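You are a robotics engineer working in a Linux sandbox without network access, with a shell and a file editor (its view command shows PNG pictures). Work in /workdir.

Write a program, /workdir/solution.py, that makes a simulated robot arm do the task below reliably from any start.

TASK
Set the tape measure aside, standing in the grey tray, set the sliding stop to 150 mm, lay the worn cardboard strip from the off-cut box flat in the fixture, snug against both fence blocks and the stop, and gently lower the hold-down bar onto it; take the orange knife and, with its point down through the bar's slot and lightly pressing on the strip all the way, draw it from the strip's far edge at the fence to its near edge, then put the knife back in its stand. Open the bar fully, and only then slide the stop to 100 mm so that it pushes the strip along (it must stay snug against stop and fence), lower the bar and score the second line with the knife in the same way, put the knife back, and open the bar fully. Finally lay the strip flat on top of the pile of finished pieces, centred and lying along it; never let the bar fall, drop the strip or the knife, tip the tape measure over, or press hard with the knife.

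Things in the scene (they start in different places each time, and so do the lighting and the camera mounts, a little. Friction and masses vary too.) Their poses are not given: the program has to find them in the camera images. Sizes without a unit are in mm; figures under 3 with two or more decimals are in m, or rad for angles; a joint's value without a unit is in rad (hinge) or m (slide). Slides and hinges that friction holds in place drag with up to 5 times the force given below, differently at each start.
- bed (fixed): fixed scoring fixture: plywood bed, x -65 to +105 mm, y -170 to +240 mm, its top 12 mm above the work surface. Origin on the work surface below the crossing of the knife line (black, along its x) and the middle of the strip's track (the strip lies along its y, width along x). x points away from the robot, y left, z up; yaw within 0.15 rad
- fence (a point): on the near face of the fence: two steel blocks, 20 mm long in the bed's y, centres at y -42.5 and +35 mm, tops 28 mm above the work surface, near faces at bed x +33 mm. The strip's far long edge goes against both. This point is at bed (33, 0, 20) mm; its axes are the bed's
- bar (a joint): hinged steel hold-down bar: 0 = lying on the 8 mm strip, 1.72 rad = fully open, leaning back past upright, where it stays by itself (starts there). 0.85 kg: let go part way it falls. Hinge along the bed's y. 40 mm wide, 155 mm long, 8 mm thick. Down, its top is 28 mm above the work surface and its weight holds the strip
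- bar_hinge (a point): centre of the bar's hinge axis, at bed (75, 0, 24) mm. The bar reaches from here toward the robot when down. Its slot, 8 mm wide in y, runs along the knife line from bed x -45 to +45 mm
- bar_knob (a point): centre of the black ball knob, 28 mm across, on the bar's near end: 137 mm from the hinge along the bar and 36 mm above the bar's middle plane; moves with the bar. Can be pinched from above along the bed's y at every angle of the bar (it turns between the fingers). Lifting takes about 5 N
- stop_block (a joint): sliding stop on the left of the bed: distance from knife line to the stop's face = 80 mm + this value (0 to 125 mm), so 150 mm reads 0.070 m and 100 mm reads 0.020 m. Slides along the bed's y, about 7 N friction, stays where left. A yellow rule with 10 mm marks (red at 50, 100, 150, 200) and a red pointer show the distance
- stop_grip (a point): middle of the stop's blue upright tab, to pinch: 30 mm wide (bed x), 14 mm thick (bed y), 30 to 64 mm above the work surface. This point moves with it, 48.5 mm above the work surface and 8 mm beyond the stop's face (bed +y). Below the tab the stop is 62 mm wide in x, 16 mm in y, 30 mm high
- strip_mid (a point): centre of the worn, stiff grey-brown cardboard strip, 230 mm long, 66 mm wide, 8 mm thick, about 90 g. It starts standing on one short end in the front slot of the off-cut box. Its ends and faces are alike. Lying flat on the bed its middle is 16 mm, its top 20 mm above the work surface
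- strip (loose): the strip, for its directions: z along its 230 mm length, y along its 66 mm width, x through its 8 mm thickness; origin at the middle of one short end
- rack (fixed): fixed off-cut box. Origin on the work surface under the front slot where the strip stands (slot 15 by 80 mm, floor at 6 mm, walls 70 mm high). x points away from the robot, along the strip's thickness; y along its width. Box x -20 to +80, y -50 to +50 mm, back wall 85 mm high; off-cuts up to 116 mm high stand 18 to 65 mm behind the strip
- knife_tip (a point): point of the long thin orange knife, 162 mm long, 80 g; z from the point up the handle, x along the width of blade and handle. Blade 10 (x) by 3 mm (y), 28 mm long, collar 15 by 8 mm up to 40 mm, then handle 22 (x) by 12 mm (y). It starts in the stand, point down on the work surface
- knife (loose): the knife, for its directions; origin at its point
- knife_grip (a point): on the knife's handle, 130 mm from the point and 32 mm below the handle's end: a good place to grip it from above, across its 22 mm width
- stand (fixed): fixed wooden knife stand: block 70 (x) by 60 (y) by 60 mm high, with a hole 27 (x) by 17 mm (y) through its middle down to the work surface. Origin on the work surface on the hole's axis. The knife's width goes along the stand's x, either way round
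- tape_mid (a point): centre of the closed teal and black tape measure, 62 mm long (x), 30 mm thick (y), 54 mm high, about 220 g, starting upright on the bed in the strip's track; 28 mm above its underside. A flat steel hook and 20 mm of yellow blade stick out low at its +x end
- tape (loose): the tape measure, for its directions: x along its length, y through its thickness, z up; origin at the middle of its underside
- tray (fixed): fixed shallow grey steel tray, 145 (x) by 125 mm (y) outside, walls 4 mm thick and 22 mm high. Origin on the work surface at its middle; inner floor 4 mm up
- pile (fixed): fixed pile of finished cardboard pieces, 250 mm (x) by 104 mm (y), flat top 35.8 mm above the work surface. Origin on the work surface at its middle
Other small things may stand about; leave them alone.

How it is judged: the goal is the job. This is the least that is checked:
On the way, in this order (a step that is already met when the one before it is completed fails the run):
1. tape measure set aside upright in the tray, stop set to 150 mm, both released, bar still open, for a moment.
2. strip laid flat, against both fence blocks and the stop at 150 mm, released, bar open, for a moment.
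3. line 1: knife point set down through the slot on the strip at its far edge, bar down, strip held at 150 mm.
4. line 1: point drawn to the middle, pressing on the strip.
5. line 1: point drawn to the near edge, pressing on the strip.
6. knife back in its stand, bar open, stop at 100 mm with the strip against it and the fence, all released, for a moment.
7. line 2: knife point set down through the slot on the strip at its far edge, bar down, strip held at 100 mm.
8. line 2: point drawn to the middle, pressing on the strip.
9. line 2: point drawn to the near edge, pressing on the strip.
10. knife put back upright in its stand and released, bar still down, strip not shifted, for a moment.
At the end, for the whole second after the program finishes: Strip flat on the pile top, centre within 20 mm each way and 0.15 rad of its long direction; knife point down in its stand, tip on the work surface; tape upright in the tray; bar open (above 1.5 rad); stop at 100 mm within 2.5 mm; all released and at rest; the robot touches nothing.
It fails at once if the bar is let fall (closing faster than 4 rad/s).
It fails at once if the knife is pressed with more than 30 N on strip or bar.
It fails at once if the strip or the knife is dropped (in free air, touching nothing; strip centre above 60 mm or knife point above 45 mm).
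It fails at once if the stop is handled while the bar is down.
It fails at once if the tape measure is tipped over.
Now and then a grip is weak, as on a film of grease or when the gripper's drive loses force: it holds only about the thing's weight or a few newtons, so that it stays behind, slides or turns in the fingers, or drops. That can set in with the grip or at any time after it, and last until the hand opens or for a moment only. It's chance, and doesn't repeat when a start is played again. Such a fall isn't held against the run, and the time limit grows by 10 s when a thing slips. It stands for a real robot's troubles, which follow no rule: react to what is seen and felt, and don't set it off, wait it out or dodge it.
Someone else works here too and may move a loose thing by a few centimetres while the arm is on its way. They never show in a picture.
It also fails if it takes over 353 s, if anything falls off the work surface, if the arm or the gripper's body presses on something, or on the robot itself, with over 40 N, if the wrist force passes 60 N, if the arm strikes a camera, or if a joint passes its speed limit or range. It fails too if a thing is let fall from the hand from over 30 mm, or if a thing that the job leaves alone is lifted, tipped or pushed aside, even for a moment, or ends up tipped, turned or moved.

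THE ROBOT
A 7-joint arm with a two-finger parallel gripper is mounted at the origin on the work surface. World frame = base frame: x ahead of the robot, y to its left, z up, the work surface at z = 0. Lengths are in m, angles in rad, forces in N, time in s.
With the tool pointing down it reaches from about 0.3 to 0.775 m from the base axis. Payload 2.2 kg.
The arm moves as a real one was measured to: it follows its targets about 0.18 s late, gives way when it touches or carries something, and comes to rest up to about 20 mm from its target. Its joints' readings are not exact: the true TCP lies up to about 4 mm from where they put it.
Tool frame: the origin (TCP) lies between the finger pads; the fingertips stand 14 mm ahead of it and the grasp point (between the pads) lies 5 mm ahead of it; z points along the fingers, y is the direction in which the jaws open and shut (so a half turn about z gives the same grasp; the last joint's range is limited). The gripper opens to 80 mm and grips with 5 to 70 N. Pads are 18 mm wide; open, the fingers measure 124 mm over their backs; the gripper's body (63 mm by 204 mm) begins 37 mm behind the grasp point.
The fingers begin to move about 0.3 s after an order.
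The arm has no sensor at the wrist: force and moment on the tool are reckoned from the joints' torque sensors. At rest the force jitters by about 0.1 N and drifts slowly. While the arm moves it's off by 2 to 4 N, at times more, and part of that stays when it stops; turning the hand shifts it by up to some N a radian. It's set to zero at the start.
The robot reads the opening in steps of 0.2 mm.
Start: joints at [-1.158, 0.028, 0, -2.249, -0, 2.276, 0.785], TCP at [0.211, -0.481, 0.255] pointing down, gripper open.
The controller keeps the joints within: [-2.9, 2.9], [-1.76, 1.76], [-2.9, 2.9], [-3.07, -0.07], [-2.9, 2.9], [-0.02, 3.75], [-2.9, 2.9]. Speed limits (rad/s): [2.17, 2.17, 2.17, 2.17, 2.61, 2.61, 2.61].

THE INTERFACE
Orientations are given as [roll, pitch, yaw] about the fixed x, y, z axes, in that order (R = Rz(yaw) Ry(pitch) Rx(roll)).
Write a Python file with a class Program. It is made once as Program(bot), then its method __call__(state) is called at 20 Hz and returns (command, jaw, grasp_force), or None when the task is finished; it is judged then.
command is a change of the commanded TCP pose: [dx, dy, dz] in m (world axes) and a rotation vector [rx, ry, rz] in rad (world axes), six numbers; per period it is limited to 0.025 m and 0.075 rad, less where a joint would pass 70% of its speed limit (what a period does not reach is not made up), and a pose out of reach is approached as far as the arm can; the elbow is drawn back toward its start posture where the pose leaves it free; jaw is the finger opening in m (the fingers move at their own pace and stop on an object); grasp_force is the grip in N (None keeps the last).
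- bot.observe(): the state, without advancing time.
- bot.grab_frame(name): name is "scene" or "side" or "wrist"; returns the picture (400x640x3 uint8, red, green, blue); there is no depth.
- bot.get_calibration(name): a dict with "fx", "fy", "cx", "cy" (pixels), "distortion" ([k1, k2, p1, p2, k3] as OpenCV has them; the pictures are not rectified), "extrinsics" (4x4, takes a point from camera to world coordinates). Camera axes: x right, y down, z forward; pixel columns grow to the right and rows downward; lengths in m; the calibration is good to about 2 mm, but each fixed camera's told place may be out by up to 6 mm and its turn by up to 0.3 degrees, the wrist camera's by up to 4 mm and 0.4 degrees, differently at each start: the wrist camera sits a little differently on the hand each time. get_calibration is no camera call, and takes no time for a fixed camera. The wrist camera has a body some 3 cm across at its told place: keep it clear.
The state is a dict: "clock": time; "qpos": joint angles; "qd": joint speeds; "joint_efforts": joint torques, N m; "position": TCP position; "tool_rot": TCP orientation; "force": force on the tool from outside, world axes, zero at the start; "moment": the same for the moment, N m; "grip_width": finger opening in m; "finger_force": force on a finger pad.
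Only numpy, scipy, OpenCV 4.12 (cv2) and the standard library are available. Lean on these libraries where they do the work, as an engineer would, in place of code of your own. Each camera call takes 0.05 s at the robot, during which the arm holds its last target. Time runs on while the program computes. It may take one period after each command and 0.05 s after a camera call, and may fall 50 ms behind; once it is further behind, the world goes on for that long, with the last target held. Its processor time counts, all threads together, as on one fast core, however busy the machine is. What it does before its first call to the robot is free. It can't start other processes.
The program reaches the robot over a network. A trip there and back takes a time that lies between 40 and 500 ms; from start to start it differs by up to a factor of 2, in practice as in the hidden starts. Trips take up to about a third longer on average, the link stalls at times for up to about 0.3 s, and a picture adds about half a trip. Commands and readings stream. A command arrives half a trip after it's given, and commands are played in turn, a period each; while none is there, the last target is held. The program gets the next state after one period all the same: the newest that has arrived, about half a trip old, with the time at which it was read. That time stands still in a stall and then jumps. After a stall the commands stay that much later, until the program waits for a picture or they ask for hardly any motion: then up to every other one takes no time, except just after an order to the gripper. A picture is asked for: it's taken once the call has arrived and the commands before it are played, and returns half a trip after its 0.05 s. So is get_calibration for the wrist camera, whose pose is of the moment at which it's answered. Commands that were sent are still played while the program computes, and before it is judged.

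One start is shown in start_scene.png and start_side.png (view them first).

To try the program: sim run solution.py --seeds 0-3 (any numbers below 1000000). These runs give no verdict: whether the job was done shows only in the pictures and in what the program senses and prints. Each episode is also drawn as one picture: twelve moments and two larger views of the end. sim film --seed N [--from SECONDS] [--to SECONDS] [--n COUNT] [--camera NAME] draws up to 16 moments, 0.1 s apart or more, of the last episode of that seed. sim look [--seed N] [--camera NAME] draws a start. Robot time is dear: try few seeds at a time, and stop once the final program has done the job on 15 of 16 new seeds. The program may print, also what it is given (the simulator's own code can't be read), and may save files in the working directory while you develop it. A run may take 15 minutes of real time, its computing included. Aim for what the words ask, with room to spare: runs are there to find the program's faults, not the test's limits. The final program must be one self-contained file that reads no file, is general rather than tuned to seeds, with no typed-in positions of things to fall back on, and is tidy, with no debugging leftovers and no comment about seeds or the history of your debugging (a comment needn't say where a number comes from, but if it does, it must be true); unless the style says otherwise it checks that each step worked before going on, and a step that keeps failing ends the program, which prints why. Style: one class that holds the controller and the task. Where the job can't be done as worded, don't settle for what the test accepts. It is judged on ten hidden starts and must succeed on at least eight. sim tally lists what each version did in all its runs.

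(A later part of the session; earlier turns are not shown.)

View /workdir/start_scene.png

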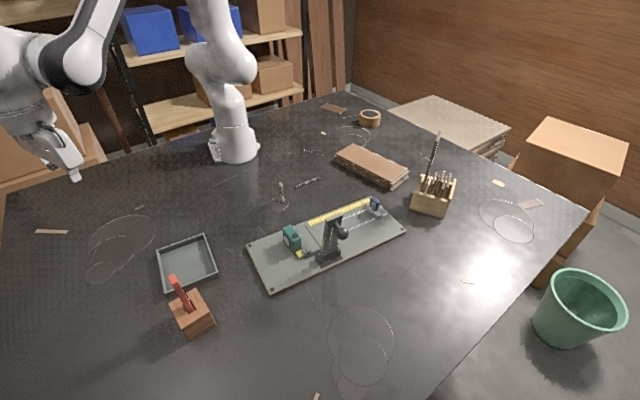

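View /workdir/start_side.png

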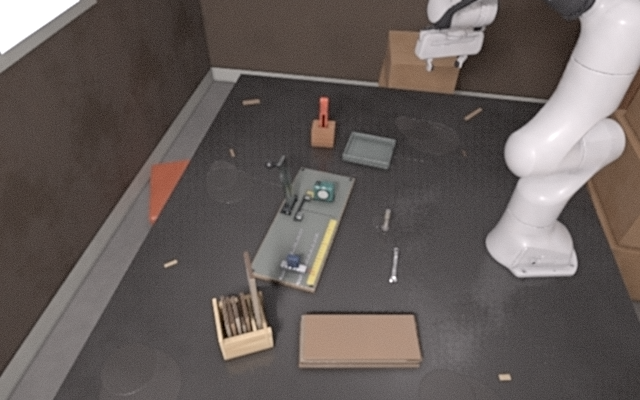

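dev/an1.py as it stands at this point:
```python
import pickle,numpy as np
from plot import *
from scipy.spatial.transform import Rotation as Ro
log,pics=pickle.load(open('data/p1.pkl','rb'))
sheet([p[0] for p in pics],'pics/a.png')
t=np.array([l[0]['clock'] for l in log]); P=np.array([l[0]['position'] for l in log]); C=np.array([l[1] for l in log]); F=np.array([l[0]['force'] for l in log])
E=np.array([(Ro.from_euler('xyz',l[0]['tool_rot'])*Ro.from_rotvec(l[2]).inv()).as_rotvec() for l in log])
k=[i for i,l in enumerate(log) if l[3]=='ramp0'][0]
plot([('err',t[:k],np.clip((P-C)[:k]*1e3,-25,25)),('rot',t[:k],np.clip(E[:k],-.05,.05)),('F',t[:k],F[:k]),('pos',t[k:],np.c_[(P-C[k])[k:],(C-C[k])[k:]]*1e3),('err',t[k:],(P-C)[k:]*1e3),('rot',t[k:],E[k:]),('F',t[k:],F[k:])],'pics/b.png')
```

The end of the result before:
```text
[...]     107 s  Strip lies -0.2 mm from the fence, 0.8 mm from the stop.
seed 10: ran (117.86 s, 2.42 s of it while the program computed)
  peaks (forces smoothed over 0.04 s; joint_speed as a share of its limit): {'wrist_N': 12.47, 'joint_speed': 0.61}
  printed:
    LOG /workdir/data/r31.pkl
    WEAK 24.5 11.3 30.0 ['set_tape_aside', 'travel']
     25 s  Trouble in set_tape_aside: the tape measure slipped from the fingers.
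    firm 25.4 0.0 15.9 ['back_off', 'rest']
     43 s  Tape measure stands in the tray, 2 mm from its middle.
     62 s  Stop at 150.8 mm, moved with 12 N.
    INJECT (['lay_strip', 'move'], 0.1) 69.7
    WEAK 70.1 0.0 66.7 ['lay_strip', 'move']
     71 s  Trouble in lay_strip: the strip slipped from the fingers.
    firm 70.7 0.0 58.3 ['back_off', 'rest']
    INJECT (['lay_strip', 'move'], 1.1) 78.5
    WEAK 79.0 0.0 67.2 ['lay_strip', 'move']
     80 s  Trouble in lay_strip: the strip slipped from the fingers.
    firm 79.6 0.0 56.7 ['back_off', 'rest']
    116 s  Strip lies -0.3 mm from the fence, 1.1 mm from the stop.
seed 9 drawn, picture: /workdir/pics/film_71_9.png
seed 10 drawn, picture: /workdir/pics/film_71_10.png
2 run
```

```bash
cd /workdir && md5sum solution.py | tee dev/final.md5; sim run solution.py --seeds 300-303 > dev/g1.txt; sim run solution.py --seeds 304-307 > dev/g2.txt; cat dev/g1.txt dev/g2.txt | grep -v "Bar is\|Knife is back\|drawn"
```

```text
4e2ec8b29054cc5956330a2b3f1387c2  solution.py
seed 300: ran (259.91 s, 2.98 s of it while the program computed)
  peaks (forces smoothed over 0.04 s; joint_speed as a share of its limit): {'wrist_N': 13.54, 'joint_speed': 0.62}
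  printed:
     32 s  Tape measure stands in the tray, 1 mm from its middle.
     52 s  Stop at 150.0 mm, moved with 12 N.
     89 s  Strip lies -0.3 mm from the fence, 0.9 mm from the stop.
    127 s  Scored from 32.6 to -32.0 mm with 3 to 7 N.
    168 s  Stop at 100.5 mm, moved with 12 N.
    173 s  Strip lies 0.0 mm from the fence, 0.6 mm from the stop.
    209 s  Scored from 31.5 to -32.1 mm with 4 to 9 N.
    259 s  Strip lies on the pile, 2 mm and 0.00 rad from its middle.
    259 s  Done.
seed 301: ran (257.08 s, 3.12 s of it while the program computed)
  peaks (forces smoothed over 0.04 s; joint_speed as a share of its limit): {'wrist_N': 15.69, 'joint_speed': 0.61}
  printed:
     33 s  Tape measure stands in the tray, 2 mm from its middle.
     52 s  Stop at 150.5 mm, moved with 12 N.
     90 s  Strip lies -0.0 mm from the fence, 0.6 mm from the stop.
    124 s  Scored from 32.6 to -32.6 mm with 5 to 9 N.
    164 s  Stop at 100.1 mm, moved with 12 N.
    169 s  Strip lies 0.0 mm from the fence, 0.5 mm from the stop.
    205 s  Scored from 32.5 to -32.5 mm with 5 to 8 N.
    256 s  Strip lies on the pile, 1 mm and 0.00 rad from its middle.
    256 s  Done.
seed 302: ran (253.91 s, 2.65 s of it while the program computed)
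  peaks (forces smoothed over 0.04 s; joint_speed as a share of its limit): {'wrist_N': 14.43, 'joint_speed': 0.62}
  printed:
     32 s  Tape measure stands in the tray, 2 mm from its middle.
     52 s  Stop at 150.7 mm, moved with 12 N.
     88 s  Strip lies -0.1 mm from the fence, 0.6 mm from the stop.
    125 s  Scored from 33.2 to -32.6 mm with 4 to 8 N.
    165 s  Stop at 100.4 mm, moved with 12 N.
    170 s  Strip lies -0.0 mm from the fence, 0.4 mm from the stop.
    204 s  Scored from 32.6 to -32.9 mm with 5 to 9 N.
    253 s  Strip lies on the pile, 2 mm and 0.00 rad from its middle.
    253 s  Done.
seed 303: ran (269.48 s, 3.02 s of it while the program computed)
  peaks (forces smoothed over 0.04 s; joint_speed as a share of its limit): {'wrist_N': 13.93, 'joint_speed': 0.62}
  printed:
     26 s  Trouble in set_tape_aside: the tape measure slipped from the fingers.
     43 s  Tape measure stands in the tray, 2 mm from its middle.
     63 s  Stop at 150.7 mm, moved with 12 N.
    101 s  Strip lies -0.4 mm from the fence, 1.2 mm from the stop.
    137 s  Scored from 32.9 to -32.2 mm with 4 to 9 N.
    178 s  Stop at 99.9 mm, moved with 12 N.
    183 s  Strip lies 0.1 mm from the fence, 0.2 mm from the stop.
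    220 s  Scored from 32.9 to -32.3 mm with 4 to 8 N.
    268 s  Strip lies on the pile, 2 mm and 0.00 rad from its middle.
    268 s  Done.
4 run
seed 304: ran (274.42 s, 3.08 s of it while the program computed)
  peaks (forces smoothed over 0.04 s; joint_speed as a share of its limit): {'wrist_N': 14.52, 'joint_speed': 0.61}
  printed:
     33 s  Tape measure stands in the tray, 2 mm from its middle.
     53 s  Stop at 148.3 mm, moved with 13 N.
     69 s  Stop at 150.3 mm, moved with 11 N.
    106 s  Strip lies -0.3 mm from the fence, 0.4 mm from the stop.
    143 s  Scored from 32.9 to -32.0 mm with 4 to 9 N.
    184 s  Stop at 100.5 mm, moved with 12 N.
    188 s  Strip lies -0.3 mm from the fence, 0.5 mm from the stop.
    225 s  Scored from 32.4 to -32.2 mm with 4 to 7 N.
    273 s  Strip lies on the pile, 2 mm and 0.00 rad from its middle.
    273 s  Done.
seed 305: ran (258.1 s, 2.72 s of it while the program computed)
  peaks (forces smoothed over 0.04 s; joint_speed as a share of its limit): {'wrist_N': 12.99, 'joint_speed': 0.61}
  printed:
     32 s  Tape measure stands in the tray, 1 mm from its middle.
     54 s  Stop at 150.8 mm, moved with 13 N.
     91 s  Strip lies -0.2 mm from the fence, 0.5 mm from the stop.
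    126 s  Scored from 31.9 to -32.2 mm with 2 to 9 N.
    167 s  Stop at 100.5 mm, moved with 12 N.
    171 s  Strip lies 0.2 mm from the fence, 0.4 mm from the stop.
    206 s  Scored from 31.8 to -31.9 mm with 5 to 8 N.
    257 s  Strip lies on the pile, 1 mm and 0.00 rad from its middle.
    257 s  Done.
seed 306: ran (299.46 s, 2.82 s of it while the program computed)
  peaks (forces smoothed over 0.04 s; joint_speed as a share of its limit): {'wrist_N': 10.22, 'joint_speed': 0.61}
  printed:
     32 s  Tape measure stands in the tray, 3 mm from its middle.
     51 s  Stop at 148.5 mm, moved with 9 N.
     63 s  Stop at 149.7 mm, moved with 8 N.
    101 s  Strip lies -0.2 mm from the fence, 0.8 mm from the stop.
    137 s  Scored from 33.7 to -32.2 mm with 4 to 9 N.
    178 s  Stop at 100.5 mm, moved with 8 N.
    183 s  Strip lies -0.1 mm from the fence, 0.5 mm from the stop.
    213 s  Trouble in score_line: the knife isn't on the strip's far edge.
    249 s  Scored from 32.9 to -32.4 mm with 5 to 10 N.
    298 s  Strip lies on the pile, 2 mm and 0.00 rad from its middle.
    298 s  Done.
seed 307: ran (258.51 s, 3.04 s of it while the program computed)
  peaks (forces smoothed over 0.04 s; joint_speed as a share of its limit): {'wrist_N': 15.6, 'joint_speed': 0.61}
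  printed:
     32 s  Tape measure stands in the tray, 2 mm from its middle.
     51 s  Stop at 150.6 mm, moved with 12 N.
     89 s  Strip lies -0.4 mm from the fence, 0.7 mm from the stop.
    125 s  Scored from 32.7 to -32.5 mm with 6 to 8 N.
    165 s  Stop at 100.3 mm, moved with 12 N.
    169 s  Strip lies -0.1 mm from the fence, 0.3 mm from the stop.
    206 s  Scored from 33.1 to -32.2 mm with 6 to 9 N.
    257 s  Strip lies on the pile, 2 mm and 0.00 rad from its middle.
    257 s  Done.
4 run
```

```bash
cd /workdir && sim run solution.py --seeds 308-311 > dev/g3.txt; sim run solution.py --seeds 312-315 > dev/g4.txt; cat dev/g3.txt dev/g4.txt | grep -v "Bar is\|Knife is back\|drawn"; md5sum -c dev/final.md5
```

```text
seed 308: ran (250.26 s, 2.74 s of it while the program computed)
  peaks (forces smoothed over 0.04 s; joint_speed as a share of its limit): {'wrist_N': 14.29, 'joint_speed': 0.61}
  printed:
     31 s  Tape measure stands in the tray, 2 mm from its middle.
     49 s  Stop at 150.8 mm, moved with 12 N.
     86 s  Strip lies -0.3 mm from the fence, 0.5 mm from the stop.
    121 s  Scored from 32.0 to -32.1 mm with 5 to 8 N.
    161 s  Stop at 100.4 mm, moved with 12 N.
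    165 s  Strip lies -0.1 mm from the fence, 0.2 mm from the stop.
    201 s  Scored from 31.9 to -32.3 mm with 2 to 7 N.
    249 s  Strip lies on the pile, 2 mm and 0.00 rad from its middle.
    249 s  Done.
seed 309: ran (258.2 s, 2.85 s of it while the program computed)
  peaks (forces smoothed over 0.04 s; joint_speed as a share of its limit): {'wrist_N': 15.15, 'joint_speed': 0.61}
  printed:
     32 s  Tape measure stands in the tray, 1 mm from its middle.
     51 s  Stop at 150.7 mm, moved with 12 N.
     89 s  Strip lies -0.1 mm from the fence, 0.7 mm from the stop.
    125 s  Scored from 32.0 to -32.2 mm with 4 to 8 N.
    166 s  Stop at 100.4 mm, moved with 12 N.
    170 s  Strip lies -0.1 mm from the fence, 0.4 mm from the stop.
    206 s  Scored from 32.0 to -32.5 mm with 4 to 9 N.
    257 s  Strip lies on the pile, 1 mm and 0.00 rad from its middle.
    257 s  Done.
seed 310: ran (256.76 s, 2.83 s of it while the program computed)
  peaks (forces smoothed over 0.04 s; joint_speed as a share of its limit): {'wrist_N': 14.62, 'joint_speed': 0.61}
  printed:
     32 s  Tape measure stands in the tray, 2 mm from its middle.
     51 s  Stop at 150.5 mm, moved with 12 N.
     87 s  Strip lies -0.3 mm from the fence, 0.8 mm from the stop.
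    123 s  Scored from 33.3 to -32.5 mm with 4 to 8 N.
    163 s  Stop at 100.2 mm, moved with 12 N.
    168 s  Strip lies -0.3 mm from the fence, 0.5 mm from the stop.
    204 s  Scored from 33.5 to -32.3 mm with 4 to 8 N.
    255 s  Strip lies on the pile, 2 mm and 0.00 rad from its middle.
    255 s  Done.
seed 311: ran (262.88 s, 2.69 s of it while the program computed)
  peaks (forces smoothed over 0.04 s; joint_speed as a share of its limit): {'wrist_N': 15.01, 'joint_speed': 0.61}
  printed:
     33 s  Tape measure stands in the tray, 12 mm from its middle.
     53 s  Stop at 150.6 mm, moved with 12 N.
     90 s  Strip lies -0.3 mm from the fence, 1.0 mm from the stop.
    128 s  Scored from 32.5 to -32.8 mm with 5 to 8 N.
    169 s  Stop at 100.2 mm, moved with 12 N.
    174 s  Strip lies -0.1 mm from the fence, 0.3 mm from the stop.
    210 s  Scored from 32.0 to -32.0 mm with 5 to 8 N.
    262 s  Strip lies on the pile, 1 mm and 0.00 rad from its middle.
    262 s  Done.
4 run
seed 312: ran (258.33 s, 2.86 s of it while the program computed)
  peaks (forces smoothed over 0.04 s; joint_speed as a share of its limit): {'wrist_N': 12.45, 'joint_speed': 0.61}
  printed:
     33 s  Tape measure stands in the tray, 2 mm from its middle.
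     53 s  Stop at 150.9 mm, moved with 11 N.
     91 s  Strip lies -0.3 mm from the fence, 0.9 mm from the stop.
    128 s  Scored from 32.4 to -33.1 mm with 4 to 9 N.
    168 s  Stop at 100.6 mm, moved with 10 N.
    173 s  Strip lies -0.1 mm from the fence, 0.3 mm from the stop.
    209 s  Scored from 31.6 to -32.2 mm with 4 to 8 N.
    257 s  Strip lies on the pile, 2 mm and 0.00 rad from its middle.
    257 s  Done.
seed 313: ran (253.47 s, 3.08 s of it while the program computed)
  peaks (forces smoothed over 0.04 s; joint_speed as a share of its limit): {'wrist_N': 11.79, 'joint_speed': 0.61}
  printed:
     32 s  Tape measure stands in the tray, 1 mm from its middle.
     50 s  Stop at 149.7 mm, moved with 8 N.
     88 s  Strip lies -0.2 mm from the fence, 1.1 mm from the stop.
    123 s  Scored from 32.8 to -32.1 mm with 5 to 9 N.
    164 s  Stop at 100.4 mm, moved with 8 N.
    169 s  Strip lies 0.0 mm from the fence, 0.4 mm from the stop.
    204 s  Scored from 32.3 to -32.4 mm with 3 to 8 N.
    252 s  Strip lies on the pile, 2 mm and 0.00 rad from its middle.
    252 s  Done.
seed 314: ran (261.91 s, 3.09 s of it while the program computed)
  peaks (forces smoothed over 0.04 s; joint_speed as a share of its limit): {'wrist_N': 14.58, 'joint_speed': 0.61}
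  printed:
     33 s  Tape measure stands in the tray, 1 mm from its middle.
     52 s  Stop at 150.8 mm, moved with 12 N.
     90 s  Strip lies -0.0 mm from the fence, 0.6 mm from the stop.
    125 s  Scored from 32.7 to -32.1 mm with 4 to 9 N.
    167 s  Stop at 100.4 mm, moved with 12 N.
    171 s  Strip lies -0.2 mm from the fence, 0.3 mm from the stop.
    209 s  Scored from 32.3 to -31.9 mm with 5 to 10 N.
    261 s  Strip lies on the pile, 2 mm and 0.00 rad from its middle.
    261 s  Done.
seed 315: ran (258.92 s, 2.89 s of it while the program computed)
  peaks (forces smoothed over 0.04 s; joint_speed as a share of its limit): {'wrist_N': 15.02, 'joint_speed': 0.61}
  printed:
     32 s  Tape measure stands in the tray, 11 mm from its middle.
     51 s  Stop at 150.6 mm, moved with 12 N.
     87 s  Strip lies -0.2 mm from the fence, 1.2 mm from the stop.
    124 s  Scored from 32.6 to -32.1 mm with 4 to 7 N.
    165 s  Stop at 100.2 mm, moved with 12 N.
    170 s  Strip lies 0.1 mm from the fence, 0.6 mm from the stop.
    207 s  Scored from 32.7 to -32.5 mm with 6 to 8 N.
    258 s  Strip lies on the pile, 1 mm and 0.00 rad from its middle.
    258 s  Done.
4 run
solution.py: OK
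```

```bash
cd /workdir && python3 - <<'E'
import glob,cv2,numpy as np
ims=[]
for s in range(300,316):
    im=cv2.imread(glob.glob(f'pics/film_*_{s}.png')[0])[675:]; im=np.hstack([im[:,200:440],im[90:,720:1040][:,:]  if False else im[:,740:1020]])
    cv2.putText(im,str(s),(4,40),0,.8,(0,255,255),2); ims.append(im)
cv2.imwrite('pics/a.png',np.vstack([np.hstack(ims[i:i+4]) for i in range(0,16,4)]))
E
sim tally | tail -16; sim film --seed 306 --from 209 --to 214 --n 8 --camera wrist; grep -h "^seed.*ran" dev/g?.txt | awk '{print $4}' | tr -d '(' | sort -n | sed -n '1p;$p'; grep -n -i "seed\|debug\|open(" solution.py
```

View /workdir/pics/a.png

```text
versions 1-14: 35 runs
version 15, dev/injB.py: 2 runs, on seeds 7-8; peak wrist force 13 N, highest fall 101 mm, largest shift of a thing to be left alone 0 mm
version 16, dev/injB.py: 2 runs, on seeds 7-8; peak wrist force 16 N, highest fall 121 mm, largest shift of a thing to be left alone 0 mm
version 17, dev/injB.py: 2 runs, on seeds 7-8; peak wrist force 13 N, highest fall 110 mm, largest shift of a thing to be left alone 0 mm
version 18, dev/injB.py: 1 runs, on seeds 8; peak wrist force 15 N, highest fall 61 mm, largest shift of a thing to be left alone 0 mm
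version 19, dev/logged.py: 4 runs, on seeds 9-12; peak wrist force 15 N, highest fall 0 mm, largest shift of a thing to be left alone 0 mm
version 20, solution.py: 8 runs, on seeds 100-107; peak wrist force 15 N, highest fall 0 mm, largest shift of a thing to be left alone 0 mm
version 21, dev/barcheck.py: 1 runs, on seeds 107; peak wrist force 15 N, highest fall 0 mm, largest shift of a thing to be left alone 0 mm
version 22, solution.py: 12 runs, on seeds 200-211; peak wrist force 34 N, highest fall 3 mm, largest shift of a thing to be left alone 0 mm
version 23, dev/injA.py: 1 runs, on seeds 211; peak wrist force 15 N, highest fall 24 mm, largest shift of a thing to be left alone 0 mm
version 24, dev/injB.py: 1 runs, on seeds 6; peak wrist force 13 N, highest fall 63 mm, largest shift of a thing to be left alone 0 mm
version 25, dev/injB.py: 2 runs, on seeds 9-10; peak wrist force 13 N, highest fall 2 mm, largest shift of a thing to be left alone 0 mm
version 26, solution.py as it stands: 16 runs, on seeds 300-315; peak wrist force 16 N, highest fall 1 mm, largest shift of a thing to be left alone 0 mm
picture: /workdir/pics/part_9_306.png
250.26
299.46
```

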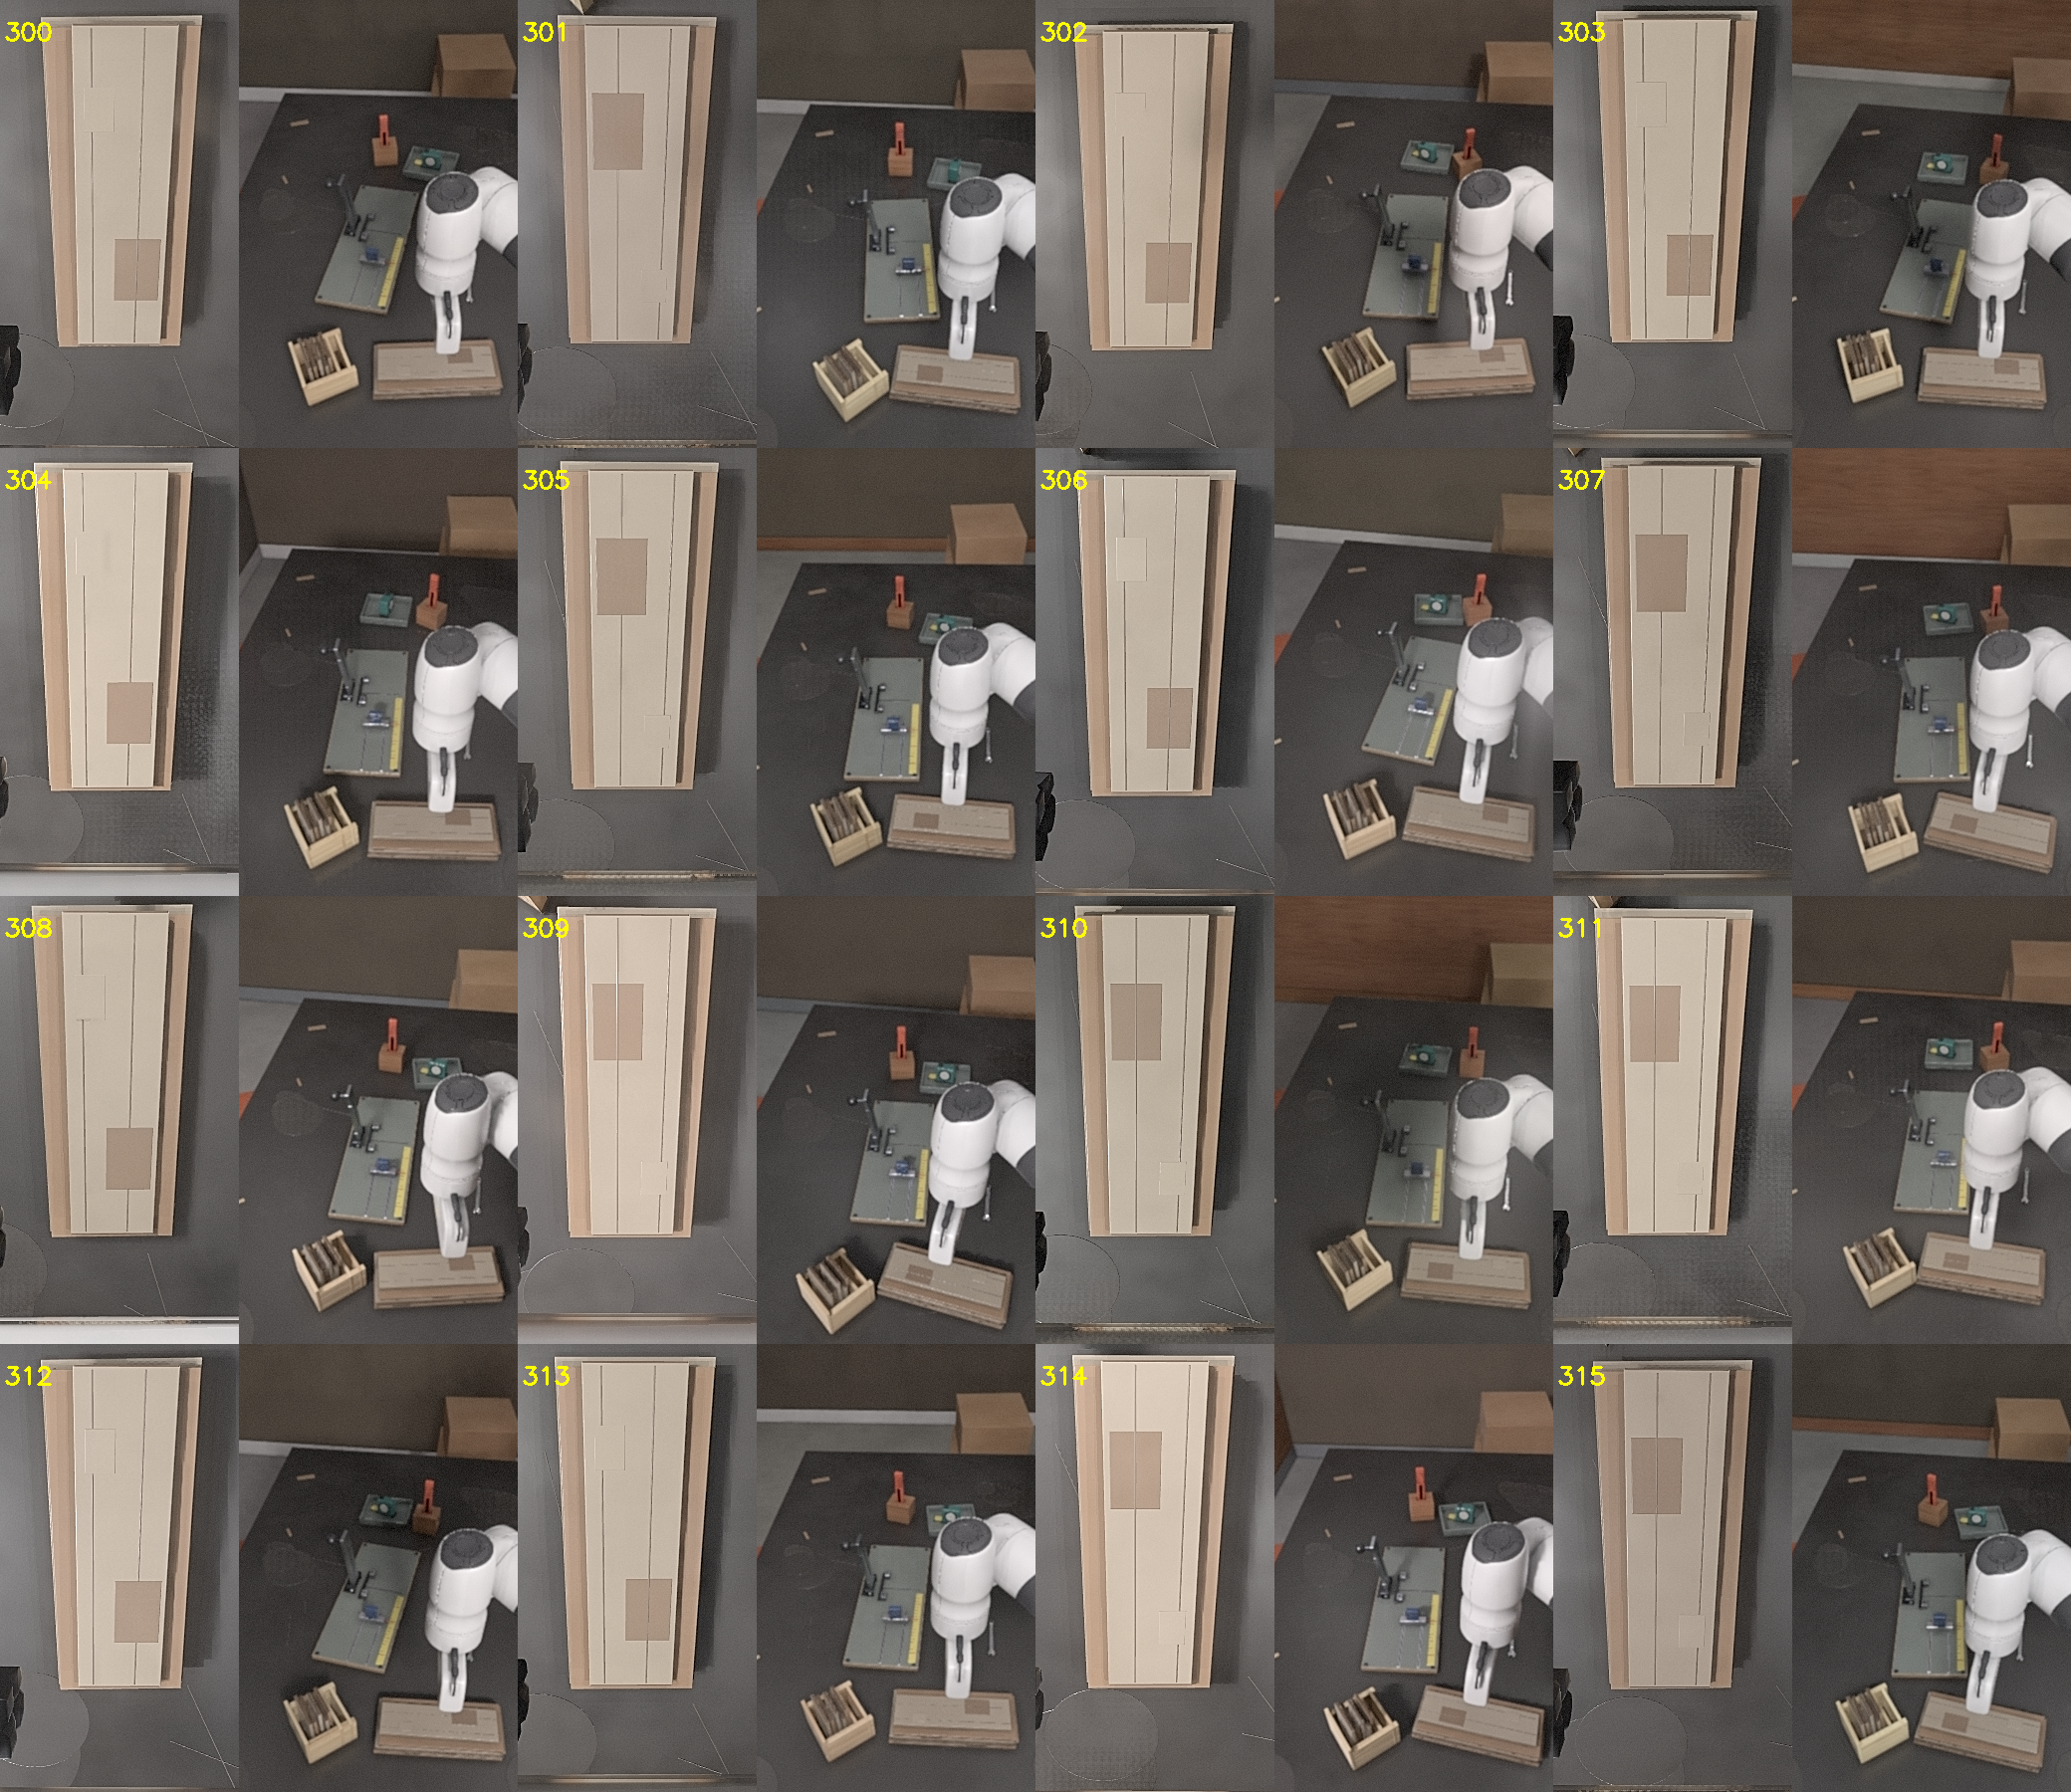

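View /workdir/pics/part_9_306.png

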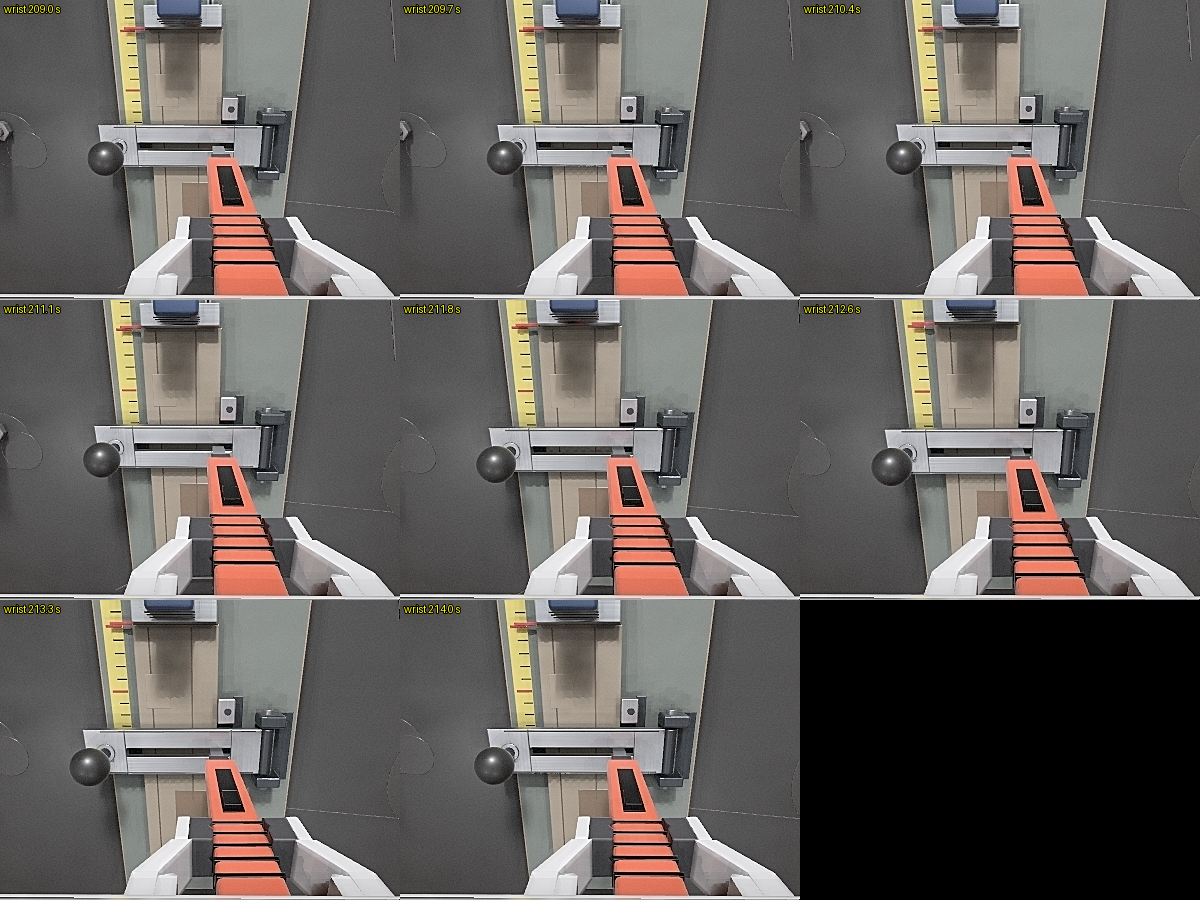

